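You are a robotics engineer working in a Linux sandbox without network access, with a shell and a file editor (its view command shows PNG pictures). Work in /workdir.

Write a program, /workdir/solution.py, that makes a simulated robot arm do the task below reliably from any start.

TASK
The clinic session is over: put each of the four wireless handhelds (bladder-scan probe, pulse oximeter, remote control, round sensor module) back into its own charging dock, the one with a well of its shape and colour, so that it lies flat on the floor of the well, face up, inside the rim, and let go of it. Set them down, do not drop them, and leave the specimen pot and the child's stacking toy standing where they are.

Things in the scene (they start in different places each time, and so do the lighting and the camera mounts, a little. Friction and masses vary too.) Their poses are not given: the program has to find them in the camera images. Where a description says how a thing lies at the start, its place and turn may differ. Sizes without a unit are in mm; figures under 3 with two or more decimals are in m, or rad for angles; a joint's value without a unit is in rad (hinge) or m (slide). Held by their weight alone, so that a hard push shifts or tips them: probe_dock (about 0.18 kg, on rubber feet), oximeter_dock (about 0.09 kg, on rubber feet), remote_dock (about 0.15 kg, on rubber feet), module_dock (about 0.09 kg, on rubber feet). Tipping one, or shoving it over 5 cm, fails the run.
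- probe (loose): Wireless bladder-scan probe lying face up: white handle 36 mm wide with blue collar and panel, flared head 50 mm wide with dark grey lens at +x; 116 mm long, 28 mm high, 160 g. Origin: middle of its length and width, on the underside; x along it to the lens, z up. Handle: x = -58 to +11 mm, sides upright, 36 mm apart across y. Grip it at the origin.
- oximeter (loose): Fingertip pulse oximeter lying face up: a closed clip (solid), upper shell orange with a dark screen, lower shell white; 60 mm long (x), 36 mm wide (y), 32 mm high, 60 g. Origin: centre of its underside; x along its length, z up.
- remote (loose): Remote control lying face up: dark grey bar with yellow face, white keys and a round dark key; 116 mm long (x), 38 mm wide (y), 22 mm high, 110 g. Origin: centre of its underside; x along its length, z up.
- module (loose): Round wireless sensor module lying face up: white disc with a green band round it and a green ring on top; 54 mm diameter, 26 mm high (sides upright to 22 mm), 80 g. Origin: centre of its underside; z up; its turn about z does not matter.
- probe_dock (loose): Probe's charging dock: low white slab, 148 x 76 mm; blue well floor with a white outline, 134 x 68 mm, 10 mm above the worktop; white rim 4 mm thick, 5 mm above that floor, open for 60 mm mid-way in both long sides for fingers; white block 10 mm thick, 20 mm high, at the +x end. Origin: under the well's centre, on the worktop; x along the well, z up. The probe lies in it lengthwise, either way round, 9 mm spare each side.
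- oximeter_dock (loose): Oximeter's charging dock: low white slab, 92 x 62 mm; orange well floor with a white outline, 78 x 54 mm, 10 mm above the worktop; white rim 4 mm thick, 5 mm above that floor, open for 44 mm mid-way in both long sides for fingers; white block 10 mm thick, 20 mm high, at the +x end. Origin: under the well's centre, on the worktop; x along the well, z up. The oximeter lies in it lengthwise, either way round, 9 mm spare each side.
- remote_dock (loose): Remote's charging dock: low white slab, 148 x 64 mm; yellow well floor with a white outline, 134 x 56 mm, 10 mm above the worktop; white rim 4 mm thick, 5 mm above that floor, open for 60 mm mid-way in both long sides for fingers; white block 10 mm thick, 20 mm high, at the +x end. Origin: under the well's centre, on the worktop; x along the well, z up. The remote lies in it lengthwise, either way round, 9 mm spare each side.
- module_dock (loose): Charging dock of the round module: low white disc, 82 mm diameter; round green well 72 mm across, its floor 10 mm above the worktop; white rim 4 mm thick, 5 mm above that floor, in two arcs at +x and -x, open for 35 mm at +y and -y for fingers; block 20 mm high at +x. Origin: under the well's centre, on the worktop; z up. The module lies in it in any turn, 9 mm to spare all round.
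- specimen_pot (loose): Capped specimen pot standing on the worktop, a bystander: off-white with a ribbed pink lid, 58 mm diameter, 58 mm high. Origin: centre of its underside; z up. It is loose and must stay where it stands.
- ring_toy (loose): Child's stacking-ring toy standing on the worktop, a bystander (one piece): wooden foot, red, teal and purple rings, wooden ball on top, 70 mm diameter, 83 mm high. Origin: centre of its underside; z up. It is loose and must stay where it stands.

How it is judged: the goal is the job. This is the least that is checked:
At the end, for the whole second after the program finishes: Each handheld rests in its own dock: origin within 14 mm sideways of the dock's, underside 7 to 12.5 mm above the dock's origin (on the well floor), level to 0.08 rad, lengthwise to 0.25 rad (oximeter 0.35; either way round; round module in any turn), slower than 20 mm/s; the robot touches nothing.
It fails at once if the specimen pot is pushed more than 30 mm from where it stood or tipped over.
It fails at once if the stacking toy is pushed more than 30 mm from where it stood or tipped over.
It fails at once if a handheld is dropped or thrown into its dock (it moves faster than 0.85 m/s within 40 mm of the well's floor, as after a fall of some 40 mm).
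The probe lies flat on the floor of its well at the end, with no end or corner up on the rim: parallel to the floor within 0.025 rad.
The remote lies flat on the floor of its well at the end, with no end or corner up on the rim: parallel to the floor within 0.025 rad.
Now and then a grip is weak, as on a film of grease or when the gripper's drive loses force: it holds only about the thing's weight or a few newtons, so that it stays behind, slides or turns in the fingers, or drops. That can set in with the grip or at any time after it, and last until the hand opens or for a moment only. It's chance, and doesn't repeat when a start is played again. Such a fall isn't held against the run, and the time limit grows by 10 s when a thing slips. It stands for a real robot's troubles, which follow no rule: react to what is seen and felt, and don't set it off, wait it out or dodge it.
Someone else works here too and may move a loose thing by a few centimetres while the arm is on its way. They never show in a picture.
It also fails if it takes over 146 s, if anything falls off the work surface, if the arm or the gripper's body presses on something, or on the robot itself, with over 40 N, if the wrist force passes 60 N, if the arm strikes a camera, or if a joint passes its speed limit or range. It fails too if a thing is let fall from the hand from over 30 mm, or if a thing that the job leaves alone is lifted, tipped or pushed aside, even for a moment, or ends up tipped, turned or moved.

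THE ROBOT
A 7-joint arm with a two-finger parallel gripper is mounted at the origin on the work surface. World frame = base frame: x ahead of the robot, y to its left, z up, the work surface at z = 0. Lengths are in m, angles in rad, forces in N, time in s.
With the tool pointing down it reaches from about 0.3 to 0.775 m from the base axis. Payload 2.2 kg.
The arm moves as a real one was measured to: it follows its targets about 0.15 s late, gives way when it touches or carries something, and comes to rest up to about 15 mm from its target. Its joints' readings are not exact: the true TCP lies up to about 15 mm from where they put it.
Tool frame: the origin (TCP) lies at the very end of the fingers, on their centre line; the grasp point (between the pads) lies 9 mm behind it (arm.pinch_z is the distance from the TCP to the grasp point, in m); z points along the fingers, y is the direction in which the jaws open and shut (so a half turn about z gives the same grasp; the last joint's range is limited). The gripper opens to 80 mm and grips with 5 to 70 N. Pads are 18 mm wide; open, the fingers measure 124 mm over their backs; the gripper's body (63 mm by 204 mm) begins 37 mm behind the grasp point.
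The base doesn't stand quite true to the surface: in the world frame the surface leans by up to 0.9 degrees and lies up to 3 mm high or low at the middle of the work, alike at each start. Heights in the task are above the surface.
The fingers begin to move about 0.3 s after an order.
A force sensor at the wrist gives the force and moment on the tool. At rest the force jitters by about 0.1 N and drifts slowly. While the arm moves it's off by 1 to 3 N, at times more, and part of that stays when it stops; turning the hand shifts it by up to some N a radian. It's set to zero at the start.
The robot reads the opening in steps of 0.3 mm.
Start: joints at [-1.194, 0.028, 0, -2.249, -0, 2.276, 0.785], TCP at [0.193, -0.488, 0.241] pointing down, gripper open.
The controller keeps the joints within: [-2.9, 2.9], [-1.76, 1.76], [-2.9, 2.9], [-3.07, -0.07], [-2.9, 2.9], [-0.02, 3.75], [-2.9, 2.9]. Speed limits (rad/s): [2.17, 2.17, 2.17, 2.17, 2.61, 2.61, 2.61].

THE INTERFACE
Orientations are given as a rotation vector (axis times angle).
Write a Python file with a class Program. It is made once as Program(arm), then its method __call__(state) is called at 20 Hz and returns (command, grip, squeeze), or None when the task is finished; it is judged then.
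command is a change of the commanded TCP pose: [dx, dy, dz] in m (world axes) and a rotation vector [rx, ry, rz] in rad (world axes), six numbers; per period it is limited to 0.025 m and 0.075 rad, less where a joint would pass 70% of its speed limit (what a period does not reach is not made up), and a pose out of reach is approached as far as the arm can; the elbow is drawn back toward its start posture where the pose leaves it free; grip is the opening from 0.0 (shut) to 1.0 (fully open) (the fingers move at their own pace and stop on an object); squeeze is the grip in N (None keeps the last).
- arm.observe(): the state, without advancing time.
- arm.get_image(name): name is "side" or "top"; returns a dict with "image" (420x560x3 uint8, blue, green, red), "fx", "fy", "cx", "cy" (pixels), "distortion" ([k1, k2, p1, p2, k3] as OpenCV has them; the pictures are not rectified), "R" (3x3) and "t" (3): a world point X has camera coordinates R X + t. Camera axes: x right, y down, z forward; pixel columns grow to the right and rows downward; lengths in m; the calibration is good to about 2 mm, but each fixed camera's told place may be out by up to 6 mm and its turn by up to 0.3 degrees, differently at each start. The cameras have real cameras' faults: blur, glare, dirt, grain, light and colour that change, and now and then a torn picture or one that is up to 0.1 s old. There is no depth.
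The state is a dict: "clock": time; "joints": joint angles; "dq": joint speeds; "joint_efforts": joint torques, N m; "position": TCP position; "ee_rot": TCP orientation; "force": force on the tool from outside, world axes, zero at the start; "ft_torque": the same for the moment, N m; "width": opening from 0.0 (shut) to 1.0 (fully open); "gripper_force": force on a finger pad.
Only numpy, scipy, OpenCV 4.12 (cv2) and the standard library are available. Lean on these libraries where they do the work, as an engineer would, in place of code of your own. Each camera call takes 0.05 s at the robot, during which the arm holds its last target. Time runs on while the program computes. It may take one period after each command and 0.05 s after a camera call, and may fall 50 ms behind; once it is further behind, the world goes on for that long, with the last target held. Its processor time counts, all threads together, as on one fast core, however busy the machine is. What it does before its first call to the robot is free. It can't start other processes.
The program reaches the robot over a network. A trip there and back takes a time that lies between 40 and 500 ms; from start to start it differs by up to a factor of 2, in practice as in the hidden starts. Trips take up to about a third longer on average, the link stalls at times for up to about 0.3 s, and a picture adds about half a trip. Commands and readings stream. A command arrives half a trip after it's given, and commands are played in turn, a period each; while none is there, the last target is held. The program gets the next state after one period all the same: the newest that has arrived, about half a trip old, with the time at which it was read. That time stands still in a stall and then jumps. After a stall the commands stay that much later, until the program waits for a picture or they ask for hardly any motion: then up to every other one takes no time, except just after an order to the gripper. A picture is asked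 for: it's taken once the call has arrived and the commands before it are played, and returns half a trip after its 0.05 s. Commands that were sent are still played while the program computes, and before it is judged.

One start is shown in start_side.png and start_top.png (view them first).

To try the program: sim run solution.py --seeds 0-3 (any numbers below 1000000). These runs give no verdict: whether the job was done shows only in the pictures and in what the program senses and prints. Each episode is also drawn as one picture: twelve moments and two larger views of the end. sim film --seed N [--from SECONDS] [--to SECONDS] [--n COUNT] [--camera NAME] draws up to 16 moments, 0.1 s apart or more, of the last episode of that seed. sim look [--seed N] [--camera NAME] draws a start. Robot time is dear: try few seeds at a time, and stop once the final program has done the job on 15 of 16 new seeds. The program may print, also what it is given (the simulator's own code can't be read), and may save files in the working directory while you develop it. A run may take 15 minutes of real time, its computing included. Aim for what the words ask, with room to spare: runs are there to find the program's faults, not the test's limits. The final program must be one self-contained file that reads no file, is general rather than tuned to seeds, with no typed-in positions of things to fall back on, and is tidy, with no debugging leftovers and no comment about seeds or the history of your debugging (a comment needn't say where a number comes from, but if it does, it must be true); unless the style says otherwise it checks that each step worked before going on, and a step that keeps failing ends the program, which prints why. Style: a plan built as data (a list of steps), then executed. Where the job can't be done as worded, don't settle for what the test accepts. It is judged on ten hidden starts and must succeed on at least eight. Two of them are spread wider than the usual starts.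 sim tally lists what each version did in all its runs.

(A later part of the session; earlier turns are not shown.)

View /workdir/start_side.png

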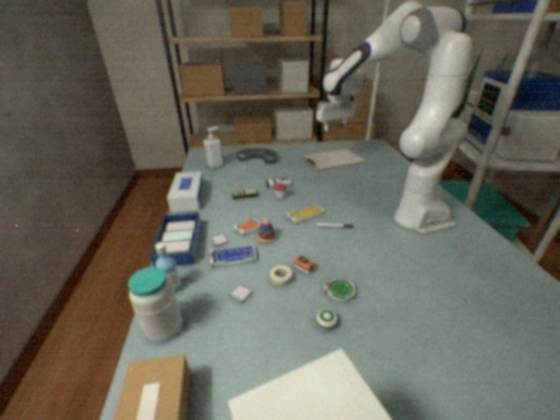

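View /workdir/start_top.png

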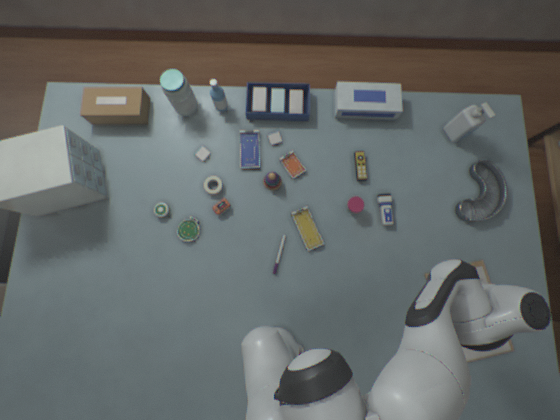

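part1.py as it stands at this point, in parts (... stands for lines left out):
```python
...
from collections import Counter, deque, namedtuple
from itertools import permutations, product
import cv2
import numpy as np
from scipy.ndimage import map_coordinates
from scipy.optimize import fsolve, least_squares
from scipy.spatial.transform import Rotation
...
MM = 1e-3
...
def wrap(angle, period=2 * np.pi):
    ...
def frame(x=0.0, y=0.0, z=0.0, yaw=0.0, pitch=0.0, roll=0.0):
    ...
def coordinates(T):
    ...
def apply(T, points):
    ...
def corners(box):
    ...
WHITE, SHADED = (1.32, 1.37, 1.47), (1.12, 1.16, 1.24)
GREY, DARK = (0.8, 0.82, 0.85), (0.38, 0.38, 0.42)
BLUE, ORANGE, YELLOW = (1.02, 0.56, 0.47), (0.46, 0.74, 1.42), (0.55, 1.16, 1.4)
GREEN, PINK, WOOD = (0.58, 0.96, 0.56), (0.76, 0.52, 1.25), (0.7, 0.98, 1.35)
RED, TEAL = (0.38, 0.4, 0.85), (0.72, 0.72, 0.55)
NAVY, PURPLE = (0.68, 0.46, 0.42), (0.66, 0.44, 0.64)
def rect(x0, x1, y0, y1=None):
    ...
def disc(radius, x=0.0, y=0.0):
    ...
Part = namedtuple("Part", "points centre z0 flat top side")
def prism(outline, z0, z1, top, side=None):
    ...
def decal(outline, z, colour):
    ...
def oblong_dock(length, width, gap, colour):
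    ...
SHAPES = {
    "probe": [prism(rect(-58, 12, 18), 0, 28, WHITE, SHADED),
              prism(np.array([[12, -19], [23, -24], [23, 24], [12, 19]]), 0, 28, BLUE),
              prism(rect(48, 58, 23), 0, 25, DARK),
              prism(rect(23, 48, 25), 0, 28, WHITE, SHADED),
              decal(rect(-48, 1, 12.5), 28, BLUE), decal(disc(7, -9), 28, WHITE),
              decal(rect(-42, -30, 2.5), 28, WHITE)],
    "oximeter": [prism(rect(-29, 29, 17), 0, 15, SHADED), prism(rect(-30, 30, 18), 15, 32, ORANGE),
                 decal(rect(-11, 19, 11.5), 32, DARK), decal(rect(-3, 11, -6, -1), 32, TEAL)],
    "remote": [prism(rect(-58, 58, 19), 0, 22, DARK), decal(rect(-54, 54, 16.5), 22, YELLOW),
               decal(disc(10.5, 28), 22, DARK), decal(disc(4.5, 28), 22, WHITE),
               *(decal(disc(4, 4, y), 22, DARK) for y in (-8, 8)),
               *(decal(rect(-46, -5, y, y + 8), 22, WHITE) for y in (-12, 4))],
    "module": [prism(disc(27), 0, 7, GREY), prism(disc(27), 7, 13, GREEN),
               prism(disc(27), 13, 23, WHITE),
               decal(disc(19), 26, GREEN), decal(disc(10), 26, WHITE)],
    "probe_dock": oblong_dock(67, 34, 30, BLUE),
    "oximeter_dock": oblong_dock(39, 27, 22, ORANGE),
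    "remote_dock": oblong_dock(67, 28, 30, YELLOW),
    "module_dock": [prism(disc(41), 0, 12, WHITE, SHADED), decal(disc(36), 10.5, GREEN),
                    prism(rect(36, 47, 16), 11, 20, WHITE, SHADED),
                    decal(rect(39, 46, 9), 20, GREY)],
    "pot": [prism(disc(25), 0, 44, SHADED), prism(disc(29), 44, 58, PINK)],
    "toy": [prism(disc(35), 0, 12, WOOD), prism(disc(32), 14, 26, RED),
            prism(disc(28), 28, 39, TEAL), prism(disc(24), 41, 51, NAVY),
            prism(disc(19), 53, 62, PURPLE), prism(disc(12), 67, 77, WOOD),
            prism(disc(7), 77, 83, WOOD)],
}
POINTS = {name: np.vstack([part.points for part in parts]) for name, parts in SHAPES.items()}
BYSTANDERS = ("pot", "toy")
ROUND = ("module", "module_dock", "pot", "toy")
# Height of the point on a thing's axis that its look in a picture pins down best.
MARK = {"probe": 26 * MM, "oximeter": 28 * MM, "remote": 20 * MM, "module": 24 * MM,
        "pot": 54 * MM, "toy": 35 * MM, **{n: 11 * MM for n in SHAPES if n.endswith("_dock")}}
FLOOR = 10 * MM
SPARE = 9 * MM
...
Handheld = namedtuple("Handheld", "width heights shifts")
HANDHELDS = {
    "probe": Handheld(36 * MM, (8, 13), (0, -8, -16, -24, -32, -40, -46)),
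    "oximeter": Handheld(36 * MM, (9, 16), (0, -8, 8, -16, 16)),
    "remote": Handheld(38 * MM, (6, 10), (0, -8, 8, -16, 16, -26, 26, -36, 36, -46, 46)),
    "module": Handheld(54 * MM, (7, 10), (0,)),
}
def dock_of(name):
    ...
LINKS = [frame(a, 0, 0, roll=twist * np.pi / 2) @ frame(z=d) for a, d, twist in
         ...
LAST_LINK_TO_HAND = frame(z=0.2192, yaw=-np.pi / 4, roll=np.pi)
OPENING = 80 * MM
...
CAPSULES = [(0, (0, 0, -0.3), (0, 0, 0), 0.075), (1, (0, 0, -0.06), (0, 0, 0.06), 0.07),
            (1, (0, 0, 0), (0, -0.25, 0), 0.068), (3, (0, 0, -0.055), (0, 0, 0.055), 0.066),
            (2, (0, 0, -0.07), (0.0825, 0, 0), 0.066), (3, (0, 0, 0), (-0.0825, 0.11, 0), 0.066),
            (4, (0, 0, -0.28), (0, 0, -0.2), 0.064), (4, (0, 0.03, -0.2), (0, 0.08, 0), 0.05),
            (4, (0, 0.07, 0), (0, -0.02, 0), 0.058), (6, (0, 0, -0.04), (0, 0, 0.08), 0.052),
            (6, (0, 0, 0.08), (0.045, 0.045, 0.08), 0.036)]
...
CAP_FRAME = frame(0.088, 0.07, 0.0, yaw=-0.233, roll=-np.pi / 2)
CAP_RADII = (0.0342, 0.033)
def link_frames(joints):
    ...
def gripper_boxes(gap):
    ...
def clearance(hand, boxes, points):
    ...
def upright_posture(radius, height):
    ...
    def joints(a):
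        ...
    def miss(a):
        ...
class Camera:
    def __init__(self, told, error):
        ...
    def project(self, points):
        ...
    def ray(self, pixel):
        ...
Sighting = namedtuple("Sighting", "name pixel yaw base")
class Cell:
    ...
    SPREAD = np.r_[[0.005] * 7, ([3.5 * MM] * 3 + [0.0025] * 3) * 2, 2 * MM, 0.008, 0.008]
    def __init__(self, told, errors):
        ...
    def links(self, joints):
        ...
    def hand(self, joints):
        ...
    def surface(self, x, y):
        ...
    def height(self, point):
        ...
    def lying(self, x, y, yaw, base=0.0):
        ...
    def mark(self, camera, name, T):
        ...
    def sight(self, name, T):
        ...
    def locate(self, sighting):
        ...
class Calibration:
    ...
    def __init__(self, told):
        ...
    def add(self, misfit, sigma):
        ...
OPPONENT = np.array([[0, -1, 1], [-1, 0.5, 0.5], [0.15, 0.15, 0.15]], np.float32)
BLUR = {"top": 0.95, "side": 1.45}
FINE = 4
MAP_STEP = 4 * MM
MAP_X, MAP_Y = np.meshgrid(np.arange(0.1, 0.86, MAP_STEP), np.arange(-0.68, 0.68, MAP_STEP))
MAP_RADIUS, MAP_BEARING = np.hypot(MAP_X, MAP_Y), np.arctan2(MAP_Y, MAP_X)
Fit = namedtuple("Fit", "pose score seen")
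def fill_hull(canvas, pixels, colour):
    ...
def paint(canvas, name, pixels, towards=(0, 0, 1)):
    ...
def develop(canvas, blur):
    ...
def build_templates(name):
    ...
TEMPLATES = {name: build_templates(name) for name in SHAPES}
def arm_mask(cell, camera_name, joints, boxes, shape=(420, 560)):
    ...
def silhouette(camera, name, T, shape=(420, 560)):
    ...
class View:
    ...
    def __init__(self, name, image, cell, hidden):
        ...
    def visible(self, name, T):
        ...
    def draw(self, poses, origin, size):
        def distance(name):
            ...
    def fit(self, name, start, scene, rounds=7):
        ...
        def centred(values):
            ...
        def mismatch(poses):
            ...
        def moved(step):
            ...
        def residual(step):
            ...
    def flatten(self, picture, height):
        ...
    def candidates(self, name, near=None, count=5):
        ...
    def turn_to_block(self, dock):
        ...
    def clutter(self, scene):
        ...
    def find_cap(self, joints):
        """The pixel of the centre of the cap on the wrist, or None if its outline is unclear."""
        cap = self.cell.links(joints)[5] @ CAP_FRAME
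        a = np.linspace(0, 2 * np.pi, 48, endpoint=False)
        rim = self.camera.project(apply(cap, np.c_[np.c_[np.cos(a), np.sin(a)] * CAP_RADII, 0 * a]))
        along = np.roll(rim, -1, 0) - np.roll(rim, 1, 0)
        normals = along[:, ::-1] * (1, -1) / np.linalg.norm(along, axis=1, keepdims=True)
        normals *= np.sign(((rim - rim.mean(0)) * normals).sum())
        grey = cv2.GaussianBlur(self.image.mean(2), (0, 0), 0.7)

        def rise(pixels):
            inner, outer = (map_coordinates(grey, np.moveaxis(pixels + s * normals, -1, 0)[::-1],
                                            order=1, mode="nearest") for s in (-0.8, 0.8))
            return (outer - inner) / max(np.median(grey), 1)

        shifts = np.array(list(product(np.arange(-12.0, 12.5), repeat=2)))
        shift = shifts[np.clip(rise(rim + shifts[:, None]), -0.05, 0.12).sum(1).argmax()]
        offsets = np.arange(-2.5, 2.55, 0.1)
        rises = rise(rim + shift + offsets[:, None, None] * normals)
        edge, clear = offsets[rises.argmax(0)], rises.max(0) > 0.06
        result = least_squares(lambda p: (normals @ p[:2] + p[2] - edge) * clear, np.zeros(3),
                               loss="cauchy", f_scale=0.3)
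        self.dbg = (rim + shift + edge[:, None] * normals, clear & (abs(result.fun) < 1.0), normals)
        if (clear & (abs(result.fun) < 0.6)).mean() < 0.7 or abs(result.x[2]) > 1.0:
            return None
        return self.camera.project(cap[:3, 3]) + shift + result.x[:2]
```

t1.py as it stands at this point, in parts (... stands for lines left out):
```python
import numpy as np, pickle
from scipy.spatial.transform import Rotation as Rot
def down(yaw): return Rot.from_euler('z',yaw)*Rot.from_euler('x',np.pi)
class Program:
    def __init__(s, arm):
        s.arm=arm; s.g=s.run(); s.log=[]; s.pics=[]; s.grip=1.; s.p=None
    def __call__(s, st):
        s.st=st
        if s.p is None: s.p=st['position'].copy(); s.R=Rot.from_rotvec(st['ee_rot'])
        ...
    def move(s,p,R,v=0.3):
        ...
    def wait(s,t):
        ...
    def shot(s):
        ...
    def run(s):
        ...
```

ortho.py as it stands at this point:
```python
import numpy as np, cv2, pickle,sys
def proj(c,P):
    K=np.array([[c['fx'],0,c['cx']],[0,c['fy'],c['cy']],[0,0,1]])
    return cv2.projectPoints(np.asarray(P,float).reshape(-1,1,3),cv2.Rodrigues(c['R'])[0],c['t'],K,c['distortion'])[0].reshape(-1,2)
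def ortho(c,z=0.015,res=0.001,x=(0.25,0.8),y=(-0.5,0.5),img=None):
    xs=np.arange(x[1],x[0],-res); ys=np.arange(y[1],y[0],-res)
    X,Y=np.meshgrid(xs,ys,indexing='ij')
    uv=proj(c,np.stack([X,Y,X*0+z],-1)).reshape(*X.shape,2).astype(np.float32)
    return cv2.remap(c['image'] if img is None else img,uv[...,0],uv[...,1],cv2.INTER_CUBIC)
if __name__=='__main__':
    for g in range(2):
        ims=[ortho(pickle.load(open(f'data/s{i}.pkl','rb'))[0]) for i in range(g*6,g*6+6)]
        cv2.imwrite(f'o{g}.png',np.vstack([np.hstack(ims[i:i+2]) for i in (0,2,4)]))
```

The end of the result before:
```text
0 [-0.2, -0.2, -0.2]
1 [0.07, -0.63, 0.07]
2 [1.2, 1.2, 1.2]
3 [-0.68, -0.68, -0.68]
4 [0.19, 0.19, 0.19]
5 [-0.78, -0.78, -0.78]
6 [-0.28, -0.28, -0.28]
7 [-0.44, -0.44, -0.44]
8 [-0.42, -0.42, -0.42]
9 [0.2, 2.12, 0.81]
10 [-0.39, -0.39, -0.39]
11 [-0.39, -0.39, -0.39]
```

```bash
cd /workdir; cat > part2.py <<'E'


# ---------------------------------------------------------------------------------------------
# What is known about the scene
# ---------------------------------------------------------------------------------------------

LEAST_SCORE = {**dict.fromkeys(SHAPES, 0.5), "probe": 0.38, "module": 0.3}

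# A handheld in the fingers: where it had been seen, and the joints when they closed on it.
Hold = namedtuple("Hold", "sighting joints")


def in_hand(cell, hold):
    """The held thing's frame in the hand's: the jaws have centred it and squared it up."""
    seen = np.linalg.inv(cell.hand(hold.joints)) @ cell.locate(hold.sighting)
    along = np.cross((0, 1, 0), seen[:3, 2])
    along /= np.linalg.norm(along)
    T = frame(seen[0, 3], 0, seen[2, 3], pitch=-np.arcsin(along[2]))
    return T if seen[0, 0] > 0 or hold.sighting.name in ROUND else T @ frame(yaw=np.pi)


def apart(name, a, b):
    """How far a thing's frames differ: the shift, or the swing of its ends if that is more."""
    turn = 0 if name in ROUND else abs(wrap(coordinates(a)[3] - coordinates(b)[3], np.pi))
    return max(np.linalg.norm(a[:2, 3] - b[:2, 3]), 0.04 * turn)


def room_in_well(name, pose, dock):
    """The least gap between a handheld and the rim of its well; negative if it overlaps."""
    well = SHAPES[dock_of(name)][1].points[:, :2]
    outline = apply(np.linalg.inv(dock) @ pose, POINTS[name])[:, :2]
    if name in ROUND:
        return well.max() - np.linalg.norm(outline, axis=1).max()
    return (well.max(0) - abs(outline)).min()


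class Scene:
    def __init__(self, told):
        self.calibration = Calibration(told)
        self.sightings, self.scores = {}, {}
        self.side_offsets = {}      # where the side camera sees a thing, less where it should
        self.hold = None
        self.clutter = np.zeros((0, 3))

    @property
    def cell(self):
        return self.calibration.cell

    def pose(self, name):
        return self.cell.locate(self.sightings[name])

    def poses(self):
        return {name: self.pose(name) for name in self.sightings}

    def suppose(self, name, pose):
        """Note where a thing should be, until it has been seen there."""
        self.sightings[name] = self.cell.sight(name, self.resting(name, *coordinates(pose)[[0, 1, 3]]))
        self.scores[name] = 0.0
        self.side_offsets.pop(name, None)

    def dock_under(self, x, y):
        for dock in map(dock_of, HANDHELDS):
            if dock in self.sightings:
                slab = apply(self.pose(dock), SHAPES[dock][0].points)[:, :2]
                if cv2.pointPolygonTest(cv2.convexHull(np.float32(slab)), (x, y), False) > 0:
                    return dock
        return None

    def resting(self, name, x, y, yaw):
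        return self.cell.lying(x, y, yaw, FLOOR if name in HANDHELDS and self.dock_under(x, y) else 0)

    def search(self, view, name, near):
        """The best fit of a thing near a point, or anywhere if there is none."""
        poses = self.poses()
        starts = view.candidates(name, near)
        if name in HANDHELDS and near is not None and name in poses:
            # On a dock the templates do not match, so try round the place where it should be.
            x, y, _, yaw = coordinates(poses[name])[:4]
            around = product(*[np.linspace(-0.032, 0.032, 5)] * 2)
            starts += [(x + dx, y + dy, yaw) for dx, dy in around if self.dock_under(x + dx, y + dy)]
        fits = [view.fit(name, self.resting(name, *start), poses, 3) for start in starts]
        best = max(fits, key=lambda fit: fit.score if fit.seen > 0.6 else -1)
        start = self.resting(name, *coordinates(best.pose)[[0, 1, 3]])
        if name == "module_dock":
            start = view.turn_to_block(start)
        turns = (0,) if name in ROUND else (0, np.pi)
        return max((view.fit(name, start @ frame(yaw=turn), poses) for turn in turns),
                   key=lambda fit: fit.score)

    def update(self, view):
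        """Take in a top picture.  Returns the things found as expected and those that were not."""
        steady, changed = set(), set()
        for name in reversed(SHAPES):
            if self.hold and name == self.hold.sighting.name:
                continue
            fits, old = [], None
            if name in self.sightings:
                old = self.pose(name)
                if view.visible(name, old) < 0.9:
                    continue
                fits.append(view.fit(name, old, self.poses()))
                wanted = max(LEAST_SCORE[name], self.scores[name] - 0.12)
                if fits[0].score < wanted or apart(name, old, fits[0].pose) > 8 * MM:
                    fits.append(self.search(view, name, old[:2, 3]))
            if max((fit.score for fit in fits), default=0) < LEAST_SCORE[name]:
                fits.append(self.search(view, name, None))
            fit = max(fits, key=lambda fit: fit.score)
            if fit.score < LEAST_SCORE[name] or fit.seen < 0.6:
                changed.add(name)
                continue
            x, y, _, yaw = coordinates(fit.pose)[:4]
            if old is not None and apart(name, old, fit.pose) < 2.5 * MM and self.scores[name]:
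                steady.add(name)
                x, y = (old[:2, 3] + (x, y)) / 2
                yaw += wrap(coordinates(old)[3] - yaw, np.pi) / 2
            else:
                changed.add(name)
                self.side_offsets.pop(name, None)
            self.sightings[name] = self.cell.sight(name, self.resting(name, x, y, yaw))
            self.scores[name] = fit.score
        return steady, changed

    def side_fit(self, view, name):
        """The pixel at which the side camera sees a thing near its known place, or None."""
        pose = self.pose(name)
        fit = view.fit(name, pose, self.poses())
        turn = 0 if name in ROUND else abs(wrap(coordinates(fit.pose)[3] - coordinates(pose)[3]))
        if fit.seen < 0.45 or fit.score < 0.75 * LEAST_SCORE[name] or turn > 0.25:
            return None
        return view.cell.mark("side", name, fit.pose)

    def side_offset(self, name, pixel):
        return pixel - self.cell.mark("side", name, self.pose(name))

    def match_cameras(self, view, names):
        """Learn how the side camera sees things that the top camera has just confirmed."""
        names = [name for name in names if name not in self.side_offsets
                 and view.visible(name, self.pose(name)) > 0.9]
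        pixels = {name: pixel for name in names if (pixel := self.side_fit(view, name)) is not None}
        for name, pixel in pixels.items():
            sighting = self.sightings[name]
            self.calibration.add(lambda c: c.mark("side", name, c.locate(sighting)) - pixel, 0.6)
        for name, pixel in pixels.items():
            self.side_offsets[name] = np.clip(self.side_offset(name, pixel), -1, 1)

    def unmoved(self, view, name):
        """Whether the side camera shows a thing at its known place."""
        pixel = self.side_fit(view, name)
        if pixel is None:
            return False
        shift = self.side_offset(name, pixel) - self.side_offsets.get(name, 0)
        distance = np.linalg.norm(view.camera.place - self.pose(name)[:3, 3])
        return np.linalg.norm(shift) < 1.4 / distance

    def obstacles(self, name, near):
        """Points of the bystanders, and of all else but name and its dock, round a place."""
        tall, low = [np.full((1, 3), 9.0)], [np.full((1, 3), 9.0), self.clutter]
        for other, T in self.poses().items():
            if other not in (name, dock_of(name)):
                (tall if other in BYSTANDERS else low).append(apply(T, EDGES[other]))
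        return [np.vstack([points[:1], points[np.linalg.norm(points[:, :2] - near[:2, 3], axis=1) < 0.2]])
                for points in (np.vstack(tall), np.vstack(low))]


# ---------------------------------------------------------------------------------------------
# Choosing grasps.  A hand pose is (x, y, z, yaw, pitch, roll), its yaw unwrapped to suit joint 7.
# ---------------------------------------------------------------------------------------------

FINGER_ROOM = 11 * MM           # between each open finger and the thing
WRIST_RANGE = (-1.8, 3.3)       # yaw of the hand less its bearing from the base
PITCHES = (0, 0.18, -0.18, 0.35, -0.35, 0.5, -0.5)

# hand pose, opening, cost, and the least distance to a bystander
Choice = namedtuple("Choice", "pose gap cost margin")


def bearing(pose):
    return np.arctan2(pose[1], pose[0])


def wrist_turn(pose):
    return pose[3] - bearing(pose)


def hand_pose(T):
    pose = coordinates(T)
    middle = np.mean(WRIST_RANGE)
    pose[3] = bearing(pose) + middle + wrap(wrist_turn(pose) - middle)
    return pose


def rate(T, gap, obstacles, turn_before):
    """Rate a hand frame by its room and by how well it suits the arm."""
    pose, boxes = hand_pose(T), gripper_boxes(gap)
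    tall, low = (clearance(T, boxes, points) for points in obstacles)
    reach = np.linalg.norm(apply(T, np.array([0, 0, 0.22]))[:2])
    cost = (0.15 * max(0, 17 - tall / MM) ** 2 + 0.1 * max(0, 5 - low / MM) ** 2
            + 0.4 * abs(wrist_turn(pose) - turn_before)
            + 1e3 * (max(0, reach - 0.765) + max(0, 0.33 - reach))
            + 1e4 * (not WRIST_RANGE[0] < wrist_turn(pose) < WRIST_RANGE[1]))
    return Choice(pose, gap, cost, tall)


def choose_placing(name, dock, hand_on_thing, obstacles, turn_before):
    """The best hand pose that lays the thing in the middle of its well."""
    skews = (0, 0.3, -0.3, 0.6, -0.6, 0.85, -0.85) if name in ROUND else (0,)
    gap = HANDHELDS[name].width + 2 * FINGER_ROOM - 4 * MM
    choices = []
    for skew, half_turn in product(skews, (0, np.pi)):
        T = dock @ frame(z=FLOOR, yaw=skew + half_turn) @ hand_on_thing
        choice = rate(T, gap, obstacles, turn_before)
        choices.append(choice._replace(cost=choice.cost + 3 * abs(skew)))
    return min(choices, key=lambda choice: choice.cost)


def choose_grasp(scene, name, turn_before, pinch):
    """The plainest grasp that leaves room both where the thing lies and at its dock.

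    Near a bystander the hand grips higher or off centre, leans along the thing, or stands to
    one side and lets the closing jaws draw the thing over."""
    spec, pose, dock = HANDHELDS[name], scene.pose(name), scene.pose(dock_of(name))
    here, there = scene.obstacles(name, pose), scene.obstacles(name, dock)
    on_dock = scene.sightings[name].base > FLOOR / 2
    if not on_dock:
        here[1] = np.vstack([here[1], apply(dock, EDGES[dock_of(name)])])
    turns = np.arange(12) * np.pi / 6 if name in ROUND else (0, np.pi)
    asides = (0,) if name in ROUND else (0, 10, -10)

    def awkward(option):
        shift, height, pitch, aside = option
        return 0.12 * abs(shift) + 0.2 * (height - spec.heights[0]) + 12 * abs(pitch) + 0.2 * abs(aside)

    best = None
    for option in sorted(product(spec.shifts, spec.heights, PITCHES, asides), key=awkward):
        if best and awkward(option) >= best.cost:
            break
        shift, height, pitch, aside = option
        grip = (frame(shift * MM, 0, (height + 5 * abs(pitch)) * MM + pinch, pitch=pitch)
                @ frame(z=-pinch))
        gap = min(spec.width + 2 * (FINGER_ROOM + abs(aside) * MM), OPENING)
        for turn in turns:
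            spin, flip = (frame(yaw=turn), frame()) if name in ROUND else (frame(), frame(yaw=turn))
            pick = rate(pose @ spin @ frame(y=aside * MM) @ grip @ flip, gap, here, turn_before)
            if best and awkward(option) + pick.cost >= best.cost:
                continue
            place = choose_placing(name, dock, grip @ flip, there, wrist_turn(pick.pose))
            cost = awkward(option) + pick.cost + place.cost
            if not best or cost < best.cost:
                best = pick._replace(cost=cost)
    return best


def sweep(start, goal, shares, bulge=0.0):
    """Hand poses on a path round the base, drawn in or out by bulge half way."""
    def polar(pose):
        return np.r_[np.hypot(pose[0], pose[1]), bearing(pose), pose[2:]]

    path = polar(start) + np.outer(shares, polar(goal) - polar(start))
    radius = path[:, 0] + bulge * np.sin(np.pi * shares)
    return np.c_[radius * np.cos(path[:, 1]), radius * np.sin(path[:, 1]), path[:, 2:]]


def choose_bulge(scene, start, goal):
    """Bend the path so that a thing which slips out would not land on a bystander."""
    places = np.array([scene.pose(name)[:2, 3] for name in BYSTANDERS])

    def cost(bulge):
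        path = sweep(start, goal, np.linspace(0, 1, 25), bulge)[:, :2]
        radii = np.linalg.norm(path[1:-1], axis=1)
        near = np.maximum(0.11 - np.linalg.norm(path[:, None] - places, axis=2), 0)
        return abs(bulge) + 60 * (near ** 2).sum() + 9 * bool(bulge) * (abs(radii - 0.54).max() > 0.2)

    return min(np.arange(-6, 5) * 0.04, key=cost)


# ---------------------------------------------------------------------------------------------
# The program
# ---------------------------------------------------------------------------------------------

PERIOD = 0.05
TIME_LIMIT = 146.0
HOVER = 0.122                   # fingertips above the worktop: a held thing clears the toy
LOOK_RADIUS = 0.48
SQUEEZE = 50.0
TRIES = 5

Step = namedtuple("Step", "action thing")
DOCKING = ("reach", "grasp", "carry", "set_down", "inspect")


class StepFailed(Exception):
    pass


def docking_steps(name):
    return [Step(action, name) for action in DOCKING]


def make_plan(order):
    return [step for name in order for step in docking_steps(name)] + [Step("review", None)]


class Program:
    def __init__(self, arm):
        self.arm = arm
        self.state = self.scene = self.target = self.choice = self.release = None
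        self.gap, self.squeeze = OPENING, SQUEEZE
        self.touched = False
        self.gripped = None         # the opening at which a thing was gripped
        self.misplaced = []
        self.look_posture = upright_posture(LOOK_RADIUS, HOVER)
        self.commands = self.execute()

    def __call__(self, state):
        self.state = state
        command = next(self.commands, None)
        return None if command is None else (command, self.gap / OPENING, self.squeeze)

    # ----- the plan

    def execute(self):
        """Work through the plan.  When a step fails, that handheld's steps are taken again."""
        plan, failures = deque([Step("survey", None)]), Counter()
        while plan:
            step = plan.popleft()
            try:
                more = yield from getattr(self, step.action)(step.thing)
                plan.extend(more or ())
            except StepFailed as failure:
                print(f"{self.state['clock']:.1f} s: {step.action} {step.thing or ''} failed: {failure}")
                failures[step.thing] += 1
                if failures[step.thing] >= TRIES:
                    print(f"Giving up: {step.action} keeps failing.")
                    return
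                if step.thing is None:
                    plan.appendleft(step)
                    continue
                while plan and plan[0].thing == step.thing:
                    plan.popleft()
                plan.extendleft(reversed([Step("recover", step.thing), *docking_steps(step.thing)]))
        print(f"{self.state['clock']:.1f} s: all four handhelds are in their docks.")

    def survey(self, _):
        """Find everything, and plan the order: short ways, and awkward grasps late."""
        if self.scene is None:
            self.scene = Scene({name: self.arm.get_image(name) for name in ("top", "side")})
            self.target = hand_pose(self.hand())
        missing = set(SHAPES) - self.look(clutter=True)
        if missing:
            away = self.look_pose(0.9 if bearing(self.target) < 0 else -0.9)
            yield from self.glide(np.r_[away[:2], self.target[2], away[3:]])
            yield from self.settle()
            missing = (missing - self.look()) - set(self.scene.sightings)
        if missing:
            raise StepFailed(f"cannot see {', '.join(sorted(missing))}")
        places = {name: T[:2, 3] for name, T in self.scene.poses().items()}
        costs = {name: choose_grasp(self.scene, name, 0, self.arm.pinch_z).cost for name in HANDHELDS}

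        def effort(order):
            starts = [self.target[:2]] + [places[dock_of(name)] for name in order]
            ways = sum(np.linalg.norm(places[name] - start) for name, start in zip(order, starts))
            return ways + 0.15 * costs[order[0]] + 0.05 * costs[order[1]] + 0.5 * (order[0] in ROUND)

        return make_plan(min(permutations(HANDHELDS), key=effort))

    def reach(self, name):
        def choose():
            choice = choose_grasp(self.scene, name, wrist_turn(self.target), self.arm.pinch_z)
            self.gap = choice.gap
            return choice

        yield from self.hover(name, choose)

    def grasp(self, name):
        """Feel for the worktop if there is room, close on the handheld and lift it."""
        scene, pose = self.scene, self.choice.pose
        sighting = scene.sightings[name]
        above = self.tip_height(scene.cell, frame(*pose))
        down = frame(z=-above) @ frame(*pose)
        boxes = gripper_boxes(self.gap)
        tall, low = (clearance(down, boxes, points) for points in scene.obstacles(name, down))
        if sighting.base < FLOOR / 2 and (tall > 12 * MM and low > 2 * MM or not self.touched):
            if not (yield from self.lower(coordinates(down)[2], 25 * MM)):
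                raise StepFailed("did not feel the worktop")
            joints = self.state["joints"]
            if self.tip_height(scene.cell, self.hand()) > (7 if self.touched else 17) * MM:
                raise StepFailed("the fingers met something on the way down")
            scene.calibration.add(lambda c: self.tip_height(c, c.hand(joints)), 0.7 * MM)
            self.touched = True
            yield from self.shift_to(np.r_[pose[:2], self.hand()[2, 3] + above, pose[3:]], 3)
        elif (yield from self.lower(pose[2], 0)):
            raise StepFailed("the fingers met something on the way down")
        yield from self.align()
        yield from self.move_fingers(0.0, SQUEEZE)
        if abs(self.opening() - HANDHELDS[name].width) > 3.5 * MM:
            found = self.opening()
            yield from self.move_fingers(self.choice.gap)
            raise StepFailed(f"the fingers closed to {found / MM:.0f} mm")
        scene.hold, self.gripped = Hold(scene.sightings.pop(name), self.state["joints"]), self.opening()
        yield from self.rise()

    def carry(self, name):
        def choose():
            dock = self.scene.pose(dock_of(name))
            return choose_placing(name, dock, np.linalg.inv(in_hand(self.scene.cell, self.scene.hold)),
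                                  self.scene.obstacles(name, dock), wrist_turn(self.target))

        yield from self.hover(dock_of(name), choose)

    def set_down(self, name):
        """Lower the handheld until it rests on something, then let go."""
        scene, hold, level = self.scene, self.scene.hold, self.choice.pose[2]
        if not (yield from self.lower(level, 20 * MM)):
            raise StepFailed("did not feel the floor of the well")
        if self.hand()[2, 3] - level > 7 * MM:
            # It may hang askew after a slip: with a light grip it swings level as it is lowered.
            self.squeeze = 8.0
            yield from self.pause(0.6)
            yield from self.lower(level, 10 * MM, creep=True)
        early = self.hand()[2, 3] - level
        if early > 24 * MM:
            raise StepFailed(f"it met something {early / MM:.0f} mm above the floor of the well")
        touching = self.state["joints"]
        yield from self.pause(0.25)
        self.release, self.gripped = (hold, touching, self.state["joints"]), None
        yield from self.let_go(self.choice.gap)
        yield from self.rise()

    def inspect(self, name):
        """See that the handheld lies inside the rim, and learn from where it came to lie."""
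        scene = self.scene
        yield from self.look_at({name, dock_of(name)})
        hold, touching, leaving = self.release
        sighting = scene.sightings[name]

        def miss(cell):
            expected, seen = cell.hand(leaving) @ in_hand(cell, hold), cell.locate(sighting)
            turn = 0 if name in ROUND else wrap(coordinates(seen)[3] - coordinates(expected)[3], np.pi)
            return np.r_[seen[:2, 3] - expected[:2, 3], 0.1 * turn]

        def gap_below(cell):
            return cell.height((cell.hand(touching) @ in_hand(cell, hold))[:3, 3]) - FLOOR

        if np.linalg.norm(miss(scene.cell)) < 15 * MM:
            scene.calibration.add(miss, 1.5 * MM)
        if not self.docked(name):
            raise StepFailed("it does not lie clear of the rim")
        scene.calibration.add(gap_below, 2 * MM)

    def recover(self, name):
        """After a failure: get clear, and find the handheld again."""
        self.squeeze = SQUEEZE
        if self.scene.hold and self.opening() < HANDHELDS[name].width - 6 * MM:
            self.lose()
        yield from self.rise()
        if self.scene.hold:
            yield from self.look_at({dock_of(name)})
            return
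        self.gap = OPENING
        yield from self.look_at({name})

    def review(self, _):
        """Check all docks once more; plan again for a handheld that has been disturbed."""
        yield from self.look_at({*HANDHELDS, *map(dock_of, HANDHELDS)})
        again = [name for name in HANDHELDS if not self.docked(name)]
        return make_plan(again) if again else []

    def docked(self, name):
        return room_in_well(name, self.scene.pose(name), self.scene.pose(dock_of(name))) > 1.5 * MM

    # ----- looking

    def hand_boxes(self):
        boxes = list(gripper_boxes(self.opening()))
        if self.scene.hold:
            points = apply(in_hand(self.scene.cell, self.scene.hold), POINTS[self.scene.hold.sighting.name])
            boxes.append((points.min(0), points.max(0)))
        return boxes

    def view(self, camera):
        image = self.arm.get_image(camera)["image"]
        self.state = self.arm.observe()
        hidden = arm_mask(self.scene.cell, camera, self.state["joints"], self.hand_boxes(), image.shape[:2])
        return View(camera, image, self.scene.cell, hidden)

    def look(self, check=(), clutter=False):
        """Take pictures.  Returns the things that they confirm: all that the top camera sees
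        twice at one place, and those of check that the side camera sees unmoved."""
        scene, side = self.scene, self.view("side")
        confirmed, cap = set(), None
        for _ in range(3):
            before, top = self.state["joints"], self.view("top")
            joints = self.state["joints"]
            steady, changed = scene.update(top)
            confirmed = (confirmed | steady) - changed
            if cap is None and abs(joints - before).max() < 0.004:
                cap = top.find_cap(joints)
                if cap is not None:
                    scene.calibration.add(
                        lambda c: c.cameras["top"].project((c.links(joints)[5] @ CAP_FRAME)[:3, 3]) - cap, 0.4)
            if not changed & set(scene.sightings):
                break
        if clutter:
            scene.clutter = top.clutter(scene.poses())
        scene.match_cameras(side, confirmed)
        return confirmed | {name for name in set(check) - confirmed if scene.unmoved(side, name)}

    def look_pose(self, angle):
        x, y = LOOK_RADIUS * np.cos(angle), LOOK_RADIUS * np.sin(angle)
        turn = np.clip(wrist_turn(self.target), *WRIST_RANGE)
        return np.array([x, y, self.scene.cell.surface(x, y) + HOVER, angle + turn, 0, 0])

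    def look_at(self, names):
        """Swing aside, as little as may be, until the top camera has confirmed these things."""
        scene, names = self.scene, set(names)
        angles = list(np.linspace(-1.2, 1.2, 25))
        for _ in range(4):
            areas = [cv2.dilate(np.uint8(silhouette(scene.cell.cameras["top"], name, scene.pose(name))),
                                np.ones((9, 9), np.uint8)) > 0 for name in names]

            def effort(angle):
                joints = self.look_posture + (angle, 0, 0, 0, 0, 0, -wrist_turn(self.target))
                hidden = arm_mask(scene.cell, "top", joints, self.hand_boxes())
                return abs(angle - bearing(self.target)) + 3 * sum(hidden[area].any() for area in areas)

            angle = min(angles, key=effort)
            angles = [a for a in angles if abs(a - angle) > 0.25]
            yield from self.glide(self.look_pose(angle))
            yield from self.settle()
            names -= self.look()
            if not names:
                return
        raise StepFailed(f"cannot see {', '.join(sorted(names))}")

    def hover(self, name, choose):
        """Go to above the pose that choose() gives, and make sure nothing there has been moved."""
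        scene, trusted = self.scene, set()
        for _ in range(4):
            goal = self.raised(choose().pose)
            yield from self.glide(goal, choose_bulge(scene, self.target, goal) if scene.hold else 0)
            yield from self.settle()
            names = {name} | {other for other in BYSTANDERS
                              if np.linalg.norm(scene.pose(other)[:2, 3] - goal[:2]) < 0.17}
            doubtful = names - self.look(names) - trusted
            if doubtful:
                yield from self.look_at(doubtful)
                trusted |= doubtful
                continue
            self.choice = choose()
            if self.choice.margin < 2 * MM:
                raise StepFailed("a bystander stands too close")
            yield from self.glide(self.raised(self.choice.pose))
            return
        raise StepFailed(f"{name} does not stay in one place")

    # ----- moving

    def hand(self):
        return self.scene.cell.hand(self.state["joints"])

    def opening(self):
        return self.state["width"] * OPENING

    def tip_height(self, cell, hand):
        """Height of the lowest corner of the fingertips above the worktop."""
        tips = apply(hand, np.c_[rect(-0.008, 0.008, self.opening() / 2 + 0.005), np.zeros(4)])
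        return min(cell.height(tip) for tip in tips)

    def raised(self, pose):
        return np.r_[pose[:2], self.scene.cell.surface(*pose[:2]) + HOVER, pose[3:]]

    def error(self):
        """Shift and rotation vector from where the hand is to its target."""
        target, hand = frame(*self.target), self.hand()
        return np.r_[target[:3, 3] - hand[:3, 3], cv2.Rodrigues(target[:3, :3] @ hand[:3, :3].T)[0].ravel()]

    def lose(self):
        hold, self.scene.hold, self.gripped = self.scene.hold, None, None
        self.scene.suppose(hold.sighting.name, self.hand() @ in_hand(self.scene.cell, hold))

    def let_go(self, gap):
        self.lose()
        yield from self.move_fingers(gap)

    def tick(self, pose, trim=0):
        """One period: move the target to pose, and work off the error in the axes given by trim."""
        if self.gripped and self.opening() < self.gripped - 6 * MM:
            self.lose()
            raise StepFailed("it slipped out of the fingers")
        correction = np.clip(0.08 * self.error(), -0.001, 0.001) * trim
        turn = cv2.Rodrigues(frame(*pose)[:3, :3] @ frame(*self.target)[:3, :3].T)[0].ravel()
        command = np.r_[pose[:3] - self.target[:3], turn] + correction
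        self.target = np.array(pose)
        yield command

    def pause(self, seconds):
        for _ in range(round(seconds / PERIOD)):
            yield from self.tick(self.target)

    def shift_to(self, pose, periods):
        for step in np.linspace(self.target, pose, periods + 1)[1:]:
            yield from self.tick(step)

    def glide(self, goal, bulge=0.0):
        path = sweep(self.target, goal, np.linspace(0, 1, 21), bulge)
        steps = np.diff(path, axis=0) * 20
        radial = np.diff(np.hypot(path[:, 0], path[:, 1])) * 20
        swing = bearing(goal) - bearing(self.target)
        seconds = 1.3 * max(np.linalg.norm(steps[:, :3], axis=1).max() / 0.45, abs(radial).max() / 0.3,
                            np.linalg.norm(steps[0, 3:]) / 1.35, abs(steps[0, 3] - swing) / 1.6)
        seconds = max(seconds, min(0.8, 1.2 * np.sqrt(seconds)))
        u = np.linspace(0, 1, int(seconds / PERIOD) + 3)[1:-1]
        speed = np.minimum(1, np.minimum(u, 1 - u) / 0.23)
        for pose in sweep(self.target, goal, np.cumsum(speed) / speed.sum(), bulge):
            yield from self.tick(pose)

    def settle(self):
        """Wait for the arm to stand still, and make up for motion that it did not follow."""
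        for _ in range(3):
            yield from self.pause(0.25)
            for _ in range(30):
                if abs(self.state["dq"]).max() < 0.04:
                    break
                yield from self.pause(PERIOD)
            error = self.error()
            if np.linalg.norm(error[:3]) < 20 * MM and np.linalg.norm(error[3:]) < 0.08:
                return
            goal, self.target = self.target, hand_pose(self.hand())
            yield from self.glide(goal)

    def align(self):
        """Bring the hand onto its target."""
        yield from self.pause(0.3)
        for _ in range(24):
            if abs(self.error()[:3]).max() < 2.5 * MM:
                return
            yield from self.tick(self.target, trim=1)

    def lower(self, level, beyond, creep=False):
        """Go straight down to level, slowly at the end, and beyond it.  True on a touch."""
        resting, speed = self.state["force"][2], 0.0
        slow_from = level + (4 if self.touched else 14) * MM
        while True:
            pressed = self.state["force"][2] - resting
            if pressed > (4.0 if creep else 2.5 + 50 * max(0, speed - 0.015)):
                # The target has run on below the hand: take that back, to press only lightly.
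                eased = max(self.target[2], self.hand()[2, 3] - 4 * MM)
                yield from self.tick(np.r_[self.target[:2], eased, self.target[3:]])
                return True
            if self.target[2] <= level - beyond:
                return False
            wanted = 0.015 if creep else np.clip(2.6 * (self.target[2] - slow_from), 0.015, 0.11)
            speed = min(wanted, speed + 0.015)
            lagging = -self.error()[2] > 18 * MM + 0.45 * speed
            yield from self.tick(self.target - (0, 0, 0 if lagging else speed * PERIOD, 0, 0, 0),
                                 trim=np.array([1, 1, 0, 1, 1, 1]))

    def rise(self):
        """Go straight up to the hover height, gently while the fingers are beside things."""
        top, speed = self.raised(self.target)[2], 0.0
        while self.target[2] < top - MM:
            left = top - self.target[2]
            speed = min(speed + 0.015, 0.06 if left > 0.085 else 0.16, np.sqrt(1.2 * left))
            yield from self.tick(self.target + (0, 0, min(speed * PERIOD, left), 0, 0, 0))

    def move_fingers(self, gap, squeeze=None):
        """Open or close, and wait until the fingers have got there or stand still."""
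        self.gap, self.squeeze = gap, squeeze or self.squeeze
        start, recent = self.opening(), deque(maxlen=4)
        for _ in range(60):
            yield from self.pause(PERIOD)
            if not recent or self.state["clock"] > recent[-1][0]:
                recent.append((self.state["clock"], self.opening()))
            still = len(recent) == 4 and np.ptp([opening for _, opening in recent]) < 0.7 * MM
            if abs(self.opening() - gap) < 2 * MM or still and abs(self.opening() - start) > 3 * MM:
                return
E
python3 - <<'E'
s=open('/workdir/part1.py').read()
s=s.replace('BYSTANDERS = ("pot"','''# Points close enough together along the upper edges to stand for a thing as an obstacle.
EDGES = {name: np.vstack([np.linspace(a, b, int(np.linalg.norm(b - a) / 0.012) + 1, endpoint=False)
                          for part in parts if not part.flat
                          for top in [np.split(part.points, 2)[1]]
                          for a, b in zip(top, np.roll(top, 1, 0))])
         for name, parts in SHAPES.items()}
BYSTANDERS = ("pot"''')
s=s.replace('''        self.dbg = (rim + shift + edge[:, None] * normals, clear & (abs(result.fun) < 1.0), normals)
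''','').replace('from scipy.spatial.transform import Rotation\n','')
open('/workdir/part1.py','w').write(s)
E
cat part1.py part2.py > solution.py
cat > tg.py <<'E'
from solution import *
import pickle,time
q0=np.array([-1.194,0.031,0,-2.248,0,2.276,.785]); T=[]
for i in range(12):
    ims=pickle.load(open(f'data/s{i}.pkl','rb')); sc=Scene({'top':ims[0],'side':ims[1]})
    V=[View(m['name'],m['image'],sc.cell,arm_mask(sc.cell,m['name'],q0,gripper_boxes(.08))) for m in ims[:6]]
    t=time.process_time(); sc.update(V[0]); t1=time.process_time(); r=sc.update(V[2]); t2=time.process_time(); sc.match_cameras(V[1],r[0]); t3=time.process_time(); sc.clutter=V[0].clutter(sc.poses())
    print(i,r[1],np.round([t1-t,t2-t1,t3-t2],2),[n for n in SHAPES if not sc.unmoved(V[3],n)])
    for n in HANDHELDS:
        t=time.process_time(); c=choose_grasp(sc,n,0,.0088); g=np.linalg.inv(sc.pose(n))@frame(*c.pose); 
        if n in ROUND: g=frame(yaw=-coordinates(g)[3])@g
        g0=g.copy(); g[1,3]=0
        p=choose_placing(n,sc.pose(dock_of(n)),g,sc.obstacles(n,sc.pose(dock_of(n))),wrist_turn(c.pose))
        if c.cost>1.5: print('   ',n,round(c.cost,1),(g0[:3,3]*1e3).round(),coordinates(g)[4].round(2),'margins',round(c.margin*1e3),round(p.margin*1e3),round(time.process_time()-t,2))
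    im=V[0].image.copy()
    for u,v in V[0].camera.project(sc.clutter).astype(int): im[np.clip(v,0,419),np.clip(u,0,559)]=(0,0,255)
    T.append(np.uint8(im[60:330,40:520]))
cv2.imwrite('v.png',np.vstack([np.hstack(T[i:i+3]) for i in (0,3,6,9)]))
E
python3 tg.py
```

View /workdir/v.png

```text
0 set() [1.85 0.04 0.09] []
1 set() [1.71 0.05 0.1 ] []
    oximeter 5.2 [16.  0.  9.] 0.0 margins 13 54 0.03
2 set() [1.73 0.05 0.1 ] []
3 set() [1.72 0.05 0.09] []
    remote 2.9 [-16.   0.   6.] -0.0 margins 18 48 0.01
4 set() [1.78 0.04 0.13] []
    probe 6.6 [-46.   0.   8.] 0.0 margins 111 15 0.07
    module 2.0 [0. 0. 7.] -0.0 margins 14955 27 0.06
5 set() [1.75 0.05 0.1 ] []
    remote 6.7 [-46.  -0.   6.] -0.0 margins 22 122 0.06
6 set() [1.74 0.04 0.1 ] ['probe']
    remote 5.2 [36. -0.  6.] 0.0 margins 116 21 0.04
7 set() [1.8  0.05 0.09] []
8 set() [1.84 0.04 0.09] ['probe']
    probe 2.5 [-2. -0.  9.] 0.18 margins 20 15044 0.01
9 set() [1.76 0.16 0.11] ['oximeter']
    probe 19.6 [-42.   0.  17.] 0.5 margins 11 20 0.15
10 set() [1.77 0.04 0.11] ['oximeter']
    probe 4.0 [-2.  0. 14.] 0.18 margins 15456 17 0.01
    remote 5.8 [-46.   0.   6.] -0.0 margins 15064 18 0.05
11 {'remote_dock'} [1.72 0.06 0.1 ] []
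    probe 7.8 [-38.   0.   9.] -0.18 margins 15 51 0.05
    oximeter 12.3 [-16.   0.  16.] -0.0 margins 57 10 0.2
```

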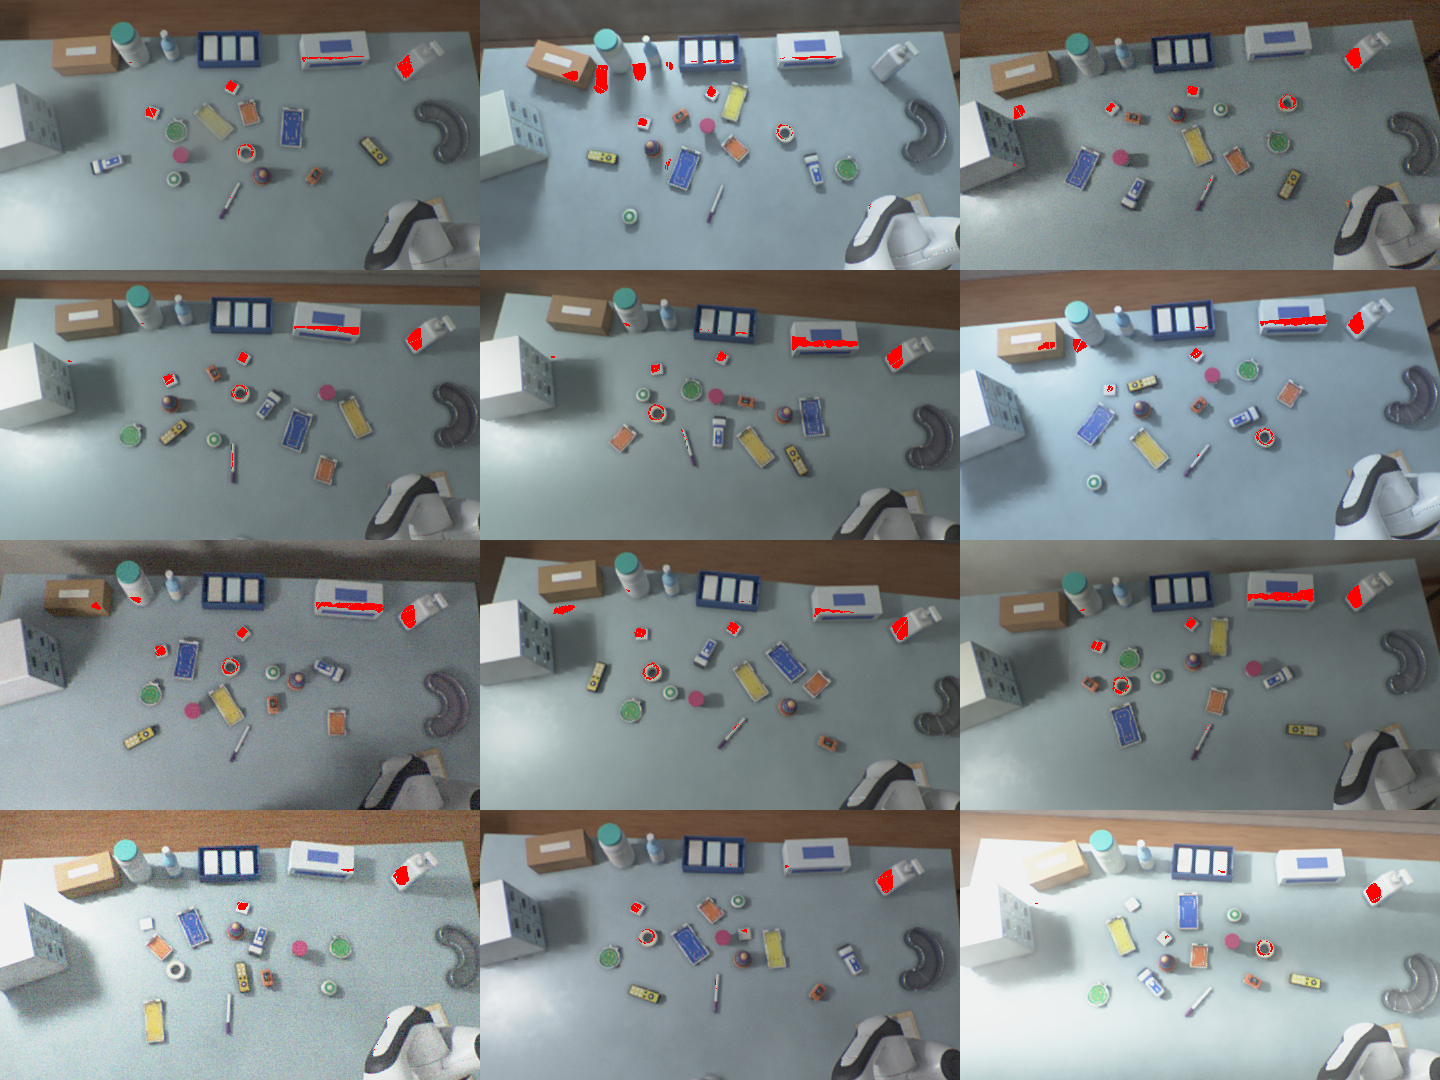

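```bash
cd /workdir; cat > ed.py <<'E'
class Ed:
    def __enter__(s): s.s=open('/workdir/solution.py').read(); return s
    def __call__(s,a,b):
        assert s.s.count(a)==1,(s.s.count(a),a)
        s.s=s.s.replace(a,b)
    def between(s,a,b,new):
        i=s.s.index(a); j=s.s.index(b,i); s.s=s.s[:i]+new+s.s[j:]
    def __exit__(s,e,*a):
        if e is None: open('/workdir/solution.py','w').write(s.s)
E
python3 - <<'E'
from ed import Ed
with Ed() as r:
    r('> 1.25)','> 1.19)')
    r.between('    skews = (0, 0.3','\n\ndef choose_grasp','''    width = HANDHELDS[name].width
    skews = (0, 0.3, -0.3, 0.6, -0.6, 0.85, -0.85) if name in ROUND else (0,)
    best = None
    for roll, skew, half_turn in product((0, 0.07, -0.07, 0.13, -0.13), skews, (0, np.pi)):
        awkward = 3 * abs(skew) + 25 * abs(roll)
        if best and awkward >= best.cost:
            continue
        thing = dock @ frame(z=FLOOR + abs(roll) * width / 2, yaw=skew + half_turn, roll=roll)
        choice = rate(thing @ hand_on_thing, width + 18 * MM, obstacles, turn_before)
        if not best or awkward + choice.cost < best.cost:
            best = choice._replace(cost=awkward + choice.cost)
    return best
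''')
    r('''"""The best hand pose that lays the thing in the middle of its well."""''','''"""The best hand pose that lays the thing in the middle of its well.

    Near a bystander the hand rolls a little, and the thing lands on a long edge first."""''')
    r('''        return 0.12 * abs(shift) + 0.2 * (height - spec.heights[0]) + 12 * abs(pitch) + 0.2 * abs(aside)''','''        return (0.12 * abs(shift) + 0.003 * shift ** 2 + 0.2 * (height - spec.heights[0])
                + 12 * abs(pitch) + 0.2 * abs(aside))''')
    r('''            return cell.height((cell.hand(touching) @ in_hand(cell, hold))[:3, 3]) - FLOOR''','''            points = apply(cell.hand(touching) @ in_hand(cell, hold), POINTS[name])
            return cell.height(points.T).min() - FLOOR''')
    r('return min(cell.height(tip) for tip in tips)','return cell.height(tips.T).min()')
E
cat > devtail.py <<'E'

import pickle as _pk, time as _tm, os as _os, traceback as _tb
_P=Program; _LOG=dict(states=[],pics=[],obs=[],ev=[])
_add=Calibration.add; _upd=Scene.update; _unm=Scene.unmoved
def _say(*a): print('%6.1f'%_me.state['clock'],*a)
def add(s,m,sg):
    b=np.atleast_1d(m(s.cell)); n=len(s.misfits); _add(s,m,sg); k=m.__name__
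    if k=='<lambda>': k={.4:'cap',.6:'side'}.get(sg,'touch')
    cl={v:c.cell_contents for v,c in zip(m.__code__.co_freevars,m.__closure__ or ()) if v!='self'}
    _LOG['obs'].append((k,sg,s.misfits[n:],s.slopes[n:],cl,_me.state['clock']))
    if k in('miss','gap_below','touch'): _say('   ',k,(b*1e3).round(1),'->',(np.atleast_1d(m(s.cell))*1e3).round(1))
Calibration.add=add
def upd(s,v):
    old=s.poses(); osc=dict(s.scores); t=_tm.process_time(); st,ch=_upd(s,v)
    if old and ch: _say('    changed',[(n,(((s.pose(n)-old[n])[:2,3]*1e3).round().tolist() if n in old else 'new'),round(float(s.scores.get(n,0)),2),'LOST'*(s.scores.get(n)==osc.get(n))) for n in ch],'cpu %.2f'%(_tm.process_time()-t))
    return st,ch
Scene.update=upd
def unm(s,v,n):
    r=_unm(s,v,n)
    if not r:
        f=v.fit(n,s.pose(n),s.poses()); _say('    side doubts',n,round(f.score,2),round(f.seen,2),(s.side_offset(n,v.cell.mark('side',n,f.pose))-s.side_offsets.get(n,0)).round(1))
    return r
Scene.unmoved=unm
class Program(_P):
    def __init__(s,arm):
        global _me; _me=s; super().__init__(arm)
    def view(s,c):
        v=super().view(c); _LOG['pics'].append(dict(name=c,image=np.uint8(v.image),hidden=np.packbits(v.hidden),st=s.state,poses=s.scene.poses(),errors=s.scene.calibration.errors,hold=s.scene.hold and (tuple(s.scene.hold[0]),s.scene.hold[1]))); return v
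    def lower(s,level,*a,**k):
        r=yield from super().lower(level,*a,**k); _say('    lower',r,'dz %.1f'%((s.hand()[2,3]-level)*1e3),'err',(s.error()*1e3).round()[[0,1,3,4,5]]); return r
    def docked(s,n):
        a,b=s.scene.pose(n),s.scene.pose(dock_of(n)); c=coordinates(np.linalg.inv(b)@a)
        _say('    docked',n,'room %.1f'%(room_in_well(n,a,b)*1e3),(c[:2]*1e3).round(1),round(wrap(c[3],np.pi),3),round(s.scene.scores[n],2),round(s.scene.scores[dock_of(n)],2)); return super().docked(n)
    def grasp(s,n):
        g=coordinates(np.linalg.inv(s.scene.pose(n))@frame(*s.choice.pose)); _say('grasp',n,s.choice.pose[:2].round(2),(g[:3]*1e3).round(),g[4].round(2),'margin',round(min(s.choice.margin,.2)*1e3)); yield from super().grasp(n)
    def set_down(s,n):
        _say('set_down',n,s.choice.pose[[0,1,4,5]].round(2),'margin',round(min(s.choice.margin,.2)*1e3)); yield from super().set_down(n)
    def __call__(s,st):
        try: r=super().__call__(st)
        except Exception: print(_tb.format_exc()); r=None
        _LOG['states'].append(dict(st,target=s.target,gap=s.gap,cmd=r and r[0]))
        if r is None:
            _LOG['told']={k:{a:b for a,b in v.items() if a!='image'} for k,v in s.scene.calibration.told.items()}; _LOG['errors']=s.scene.calibration.errors
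            _LOG['obs']=[o[:4]+({k:(tuple(v) if isinstance(v,Sighting) else (tuple(v[0]),v[1]) if isinstance(v,Hold) else v) for k,v in o[4].items() if not isinstance(v,Scene)},o[5]) for o in _LOG['obs']]
            _pk.dump(_LOG,open('data/last.pkl','wb')); print('cal',s.scene.calibration.errors.round(1).tolist())
        return r
E
cat > go.sh <<'E'
cat solution.py devtail.py > dev.py
for s in "$@"; do rm -f data/last.pkl; sim run dev.py --seeds $s; mv data/last.pkl data/run$s.pkl; done
E
bash go.sh 0
```

```text
seed 0: ran (26.3 s, 2.9 s of it while the program computed)
  peaks (forces smoothed over 0.04 s; joint_speed as a share of its limit): {'wrist_N': 7.18, 'joint_speed': 0.37}
  printed:
       7.3 grasp remote [ 0.49 -0.5 ] [0. 0. 6.] 0.0 margin 200
      10.1     lower True dz 6.8 err [-2.  2.  1.  2.  0.]
      10.1     touch [6.7] -> [0.1]
      16.9 set_down remote [ 0.61  0.08 -0.    0.01] margin 42
      19.8     lower True dz -1.0 err [-0. -0. -0.  0.  3.]
    Traceback (most recent call last):
      File "/workdir/dev.py", line 1266, in __call__
        try: r=super().__call__(st)
               ~~~~~~~~~~~~~~~~^^^^
      File "/workdir/dev.py", line 866, in __call__
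        command = next(self.commands, None)
      File "/workdir/dev.py", line 877, in execute
        more = yield from getattr(self, step.action)(step.thing)
               ^^^^^^^^^^^^^^^^^^^^^^^^^^^^^^^^^^^^^^^^^^^^^^^^^
      File "/workdir/dev.py", line 982, in inspect
        yield from self.look_at({name, dock_of(name)})
      File "/workdir/dev.py", line 1081, in look_at
        names -= self.look()
                 ~~~~~~~~~^^
      File "/workdir/dev.py", line 1045, in look
        steady, changed = scene.update(top)
                          ~~~~~~~~~~~~^^^^^
      File "/workdir/dev.py", line 1242, in upd
        if old and ch: _say('    changed',[(n,(((s.pose(n)-old[n])[:2,3]*1e3).round().tolist() if n in old else 'new'),round(float(s.scores.get(n,0)),2),'LOST'*(s.scores.get(n)==osc.get(n))) for n in ch],'cpu %.2f'%(_tm.process_time()-t))
                                                                                                                                                         ~~~~~~^^~~~~~~~~~~~~~~~~~~~~~~~~~~~~
    TypeError: can't multiply sequence by non-int of type 'numpy.bool'
    
    cal [0.3, 1.2, 0.3, -0.8, -0.1, -0.2, -0.0, 0.0, -0.8, 0.3, 0.6, 0.3, 0.8, 0.5, 0.4, -0.0, -0.8, -0.2, -0.8, 0.4, -0.7, 0.4]
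seed 0 drawn, picture: /workdir/pics/film_14_0.png
1 run
```

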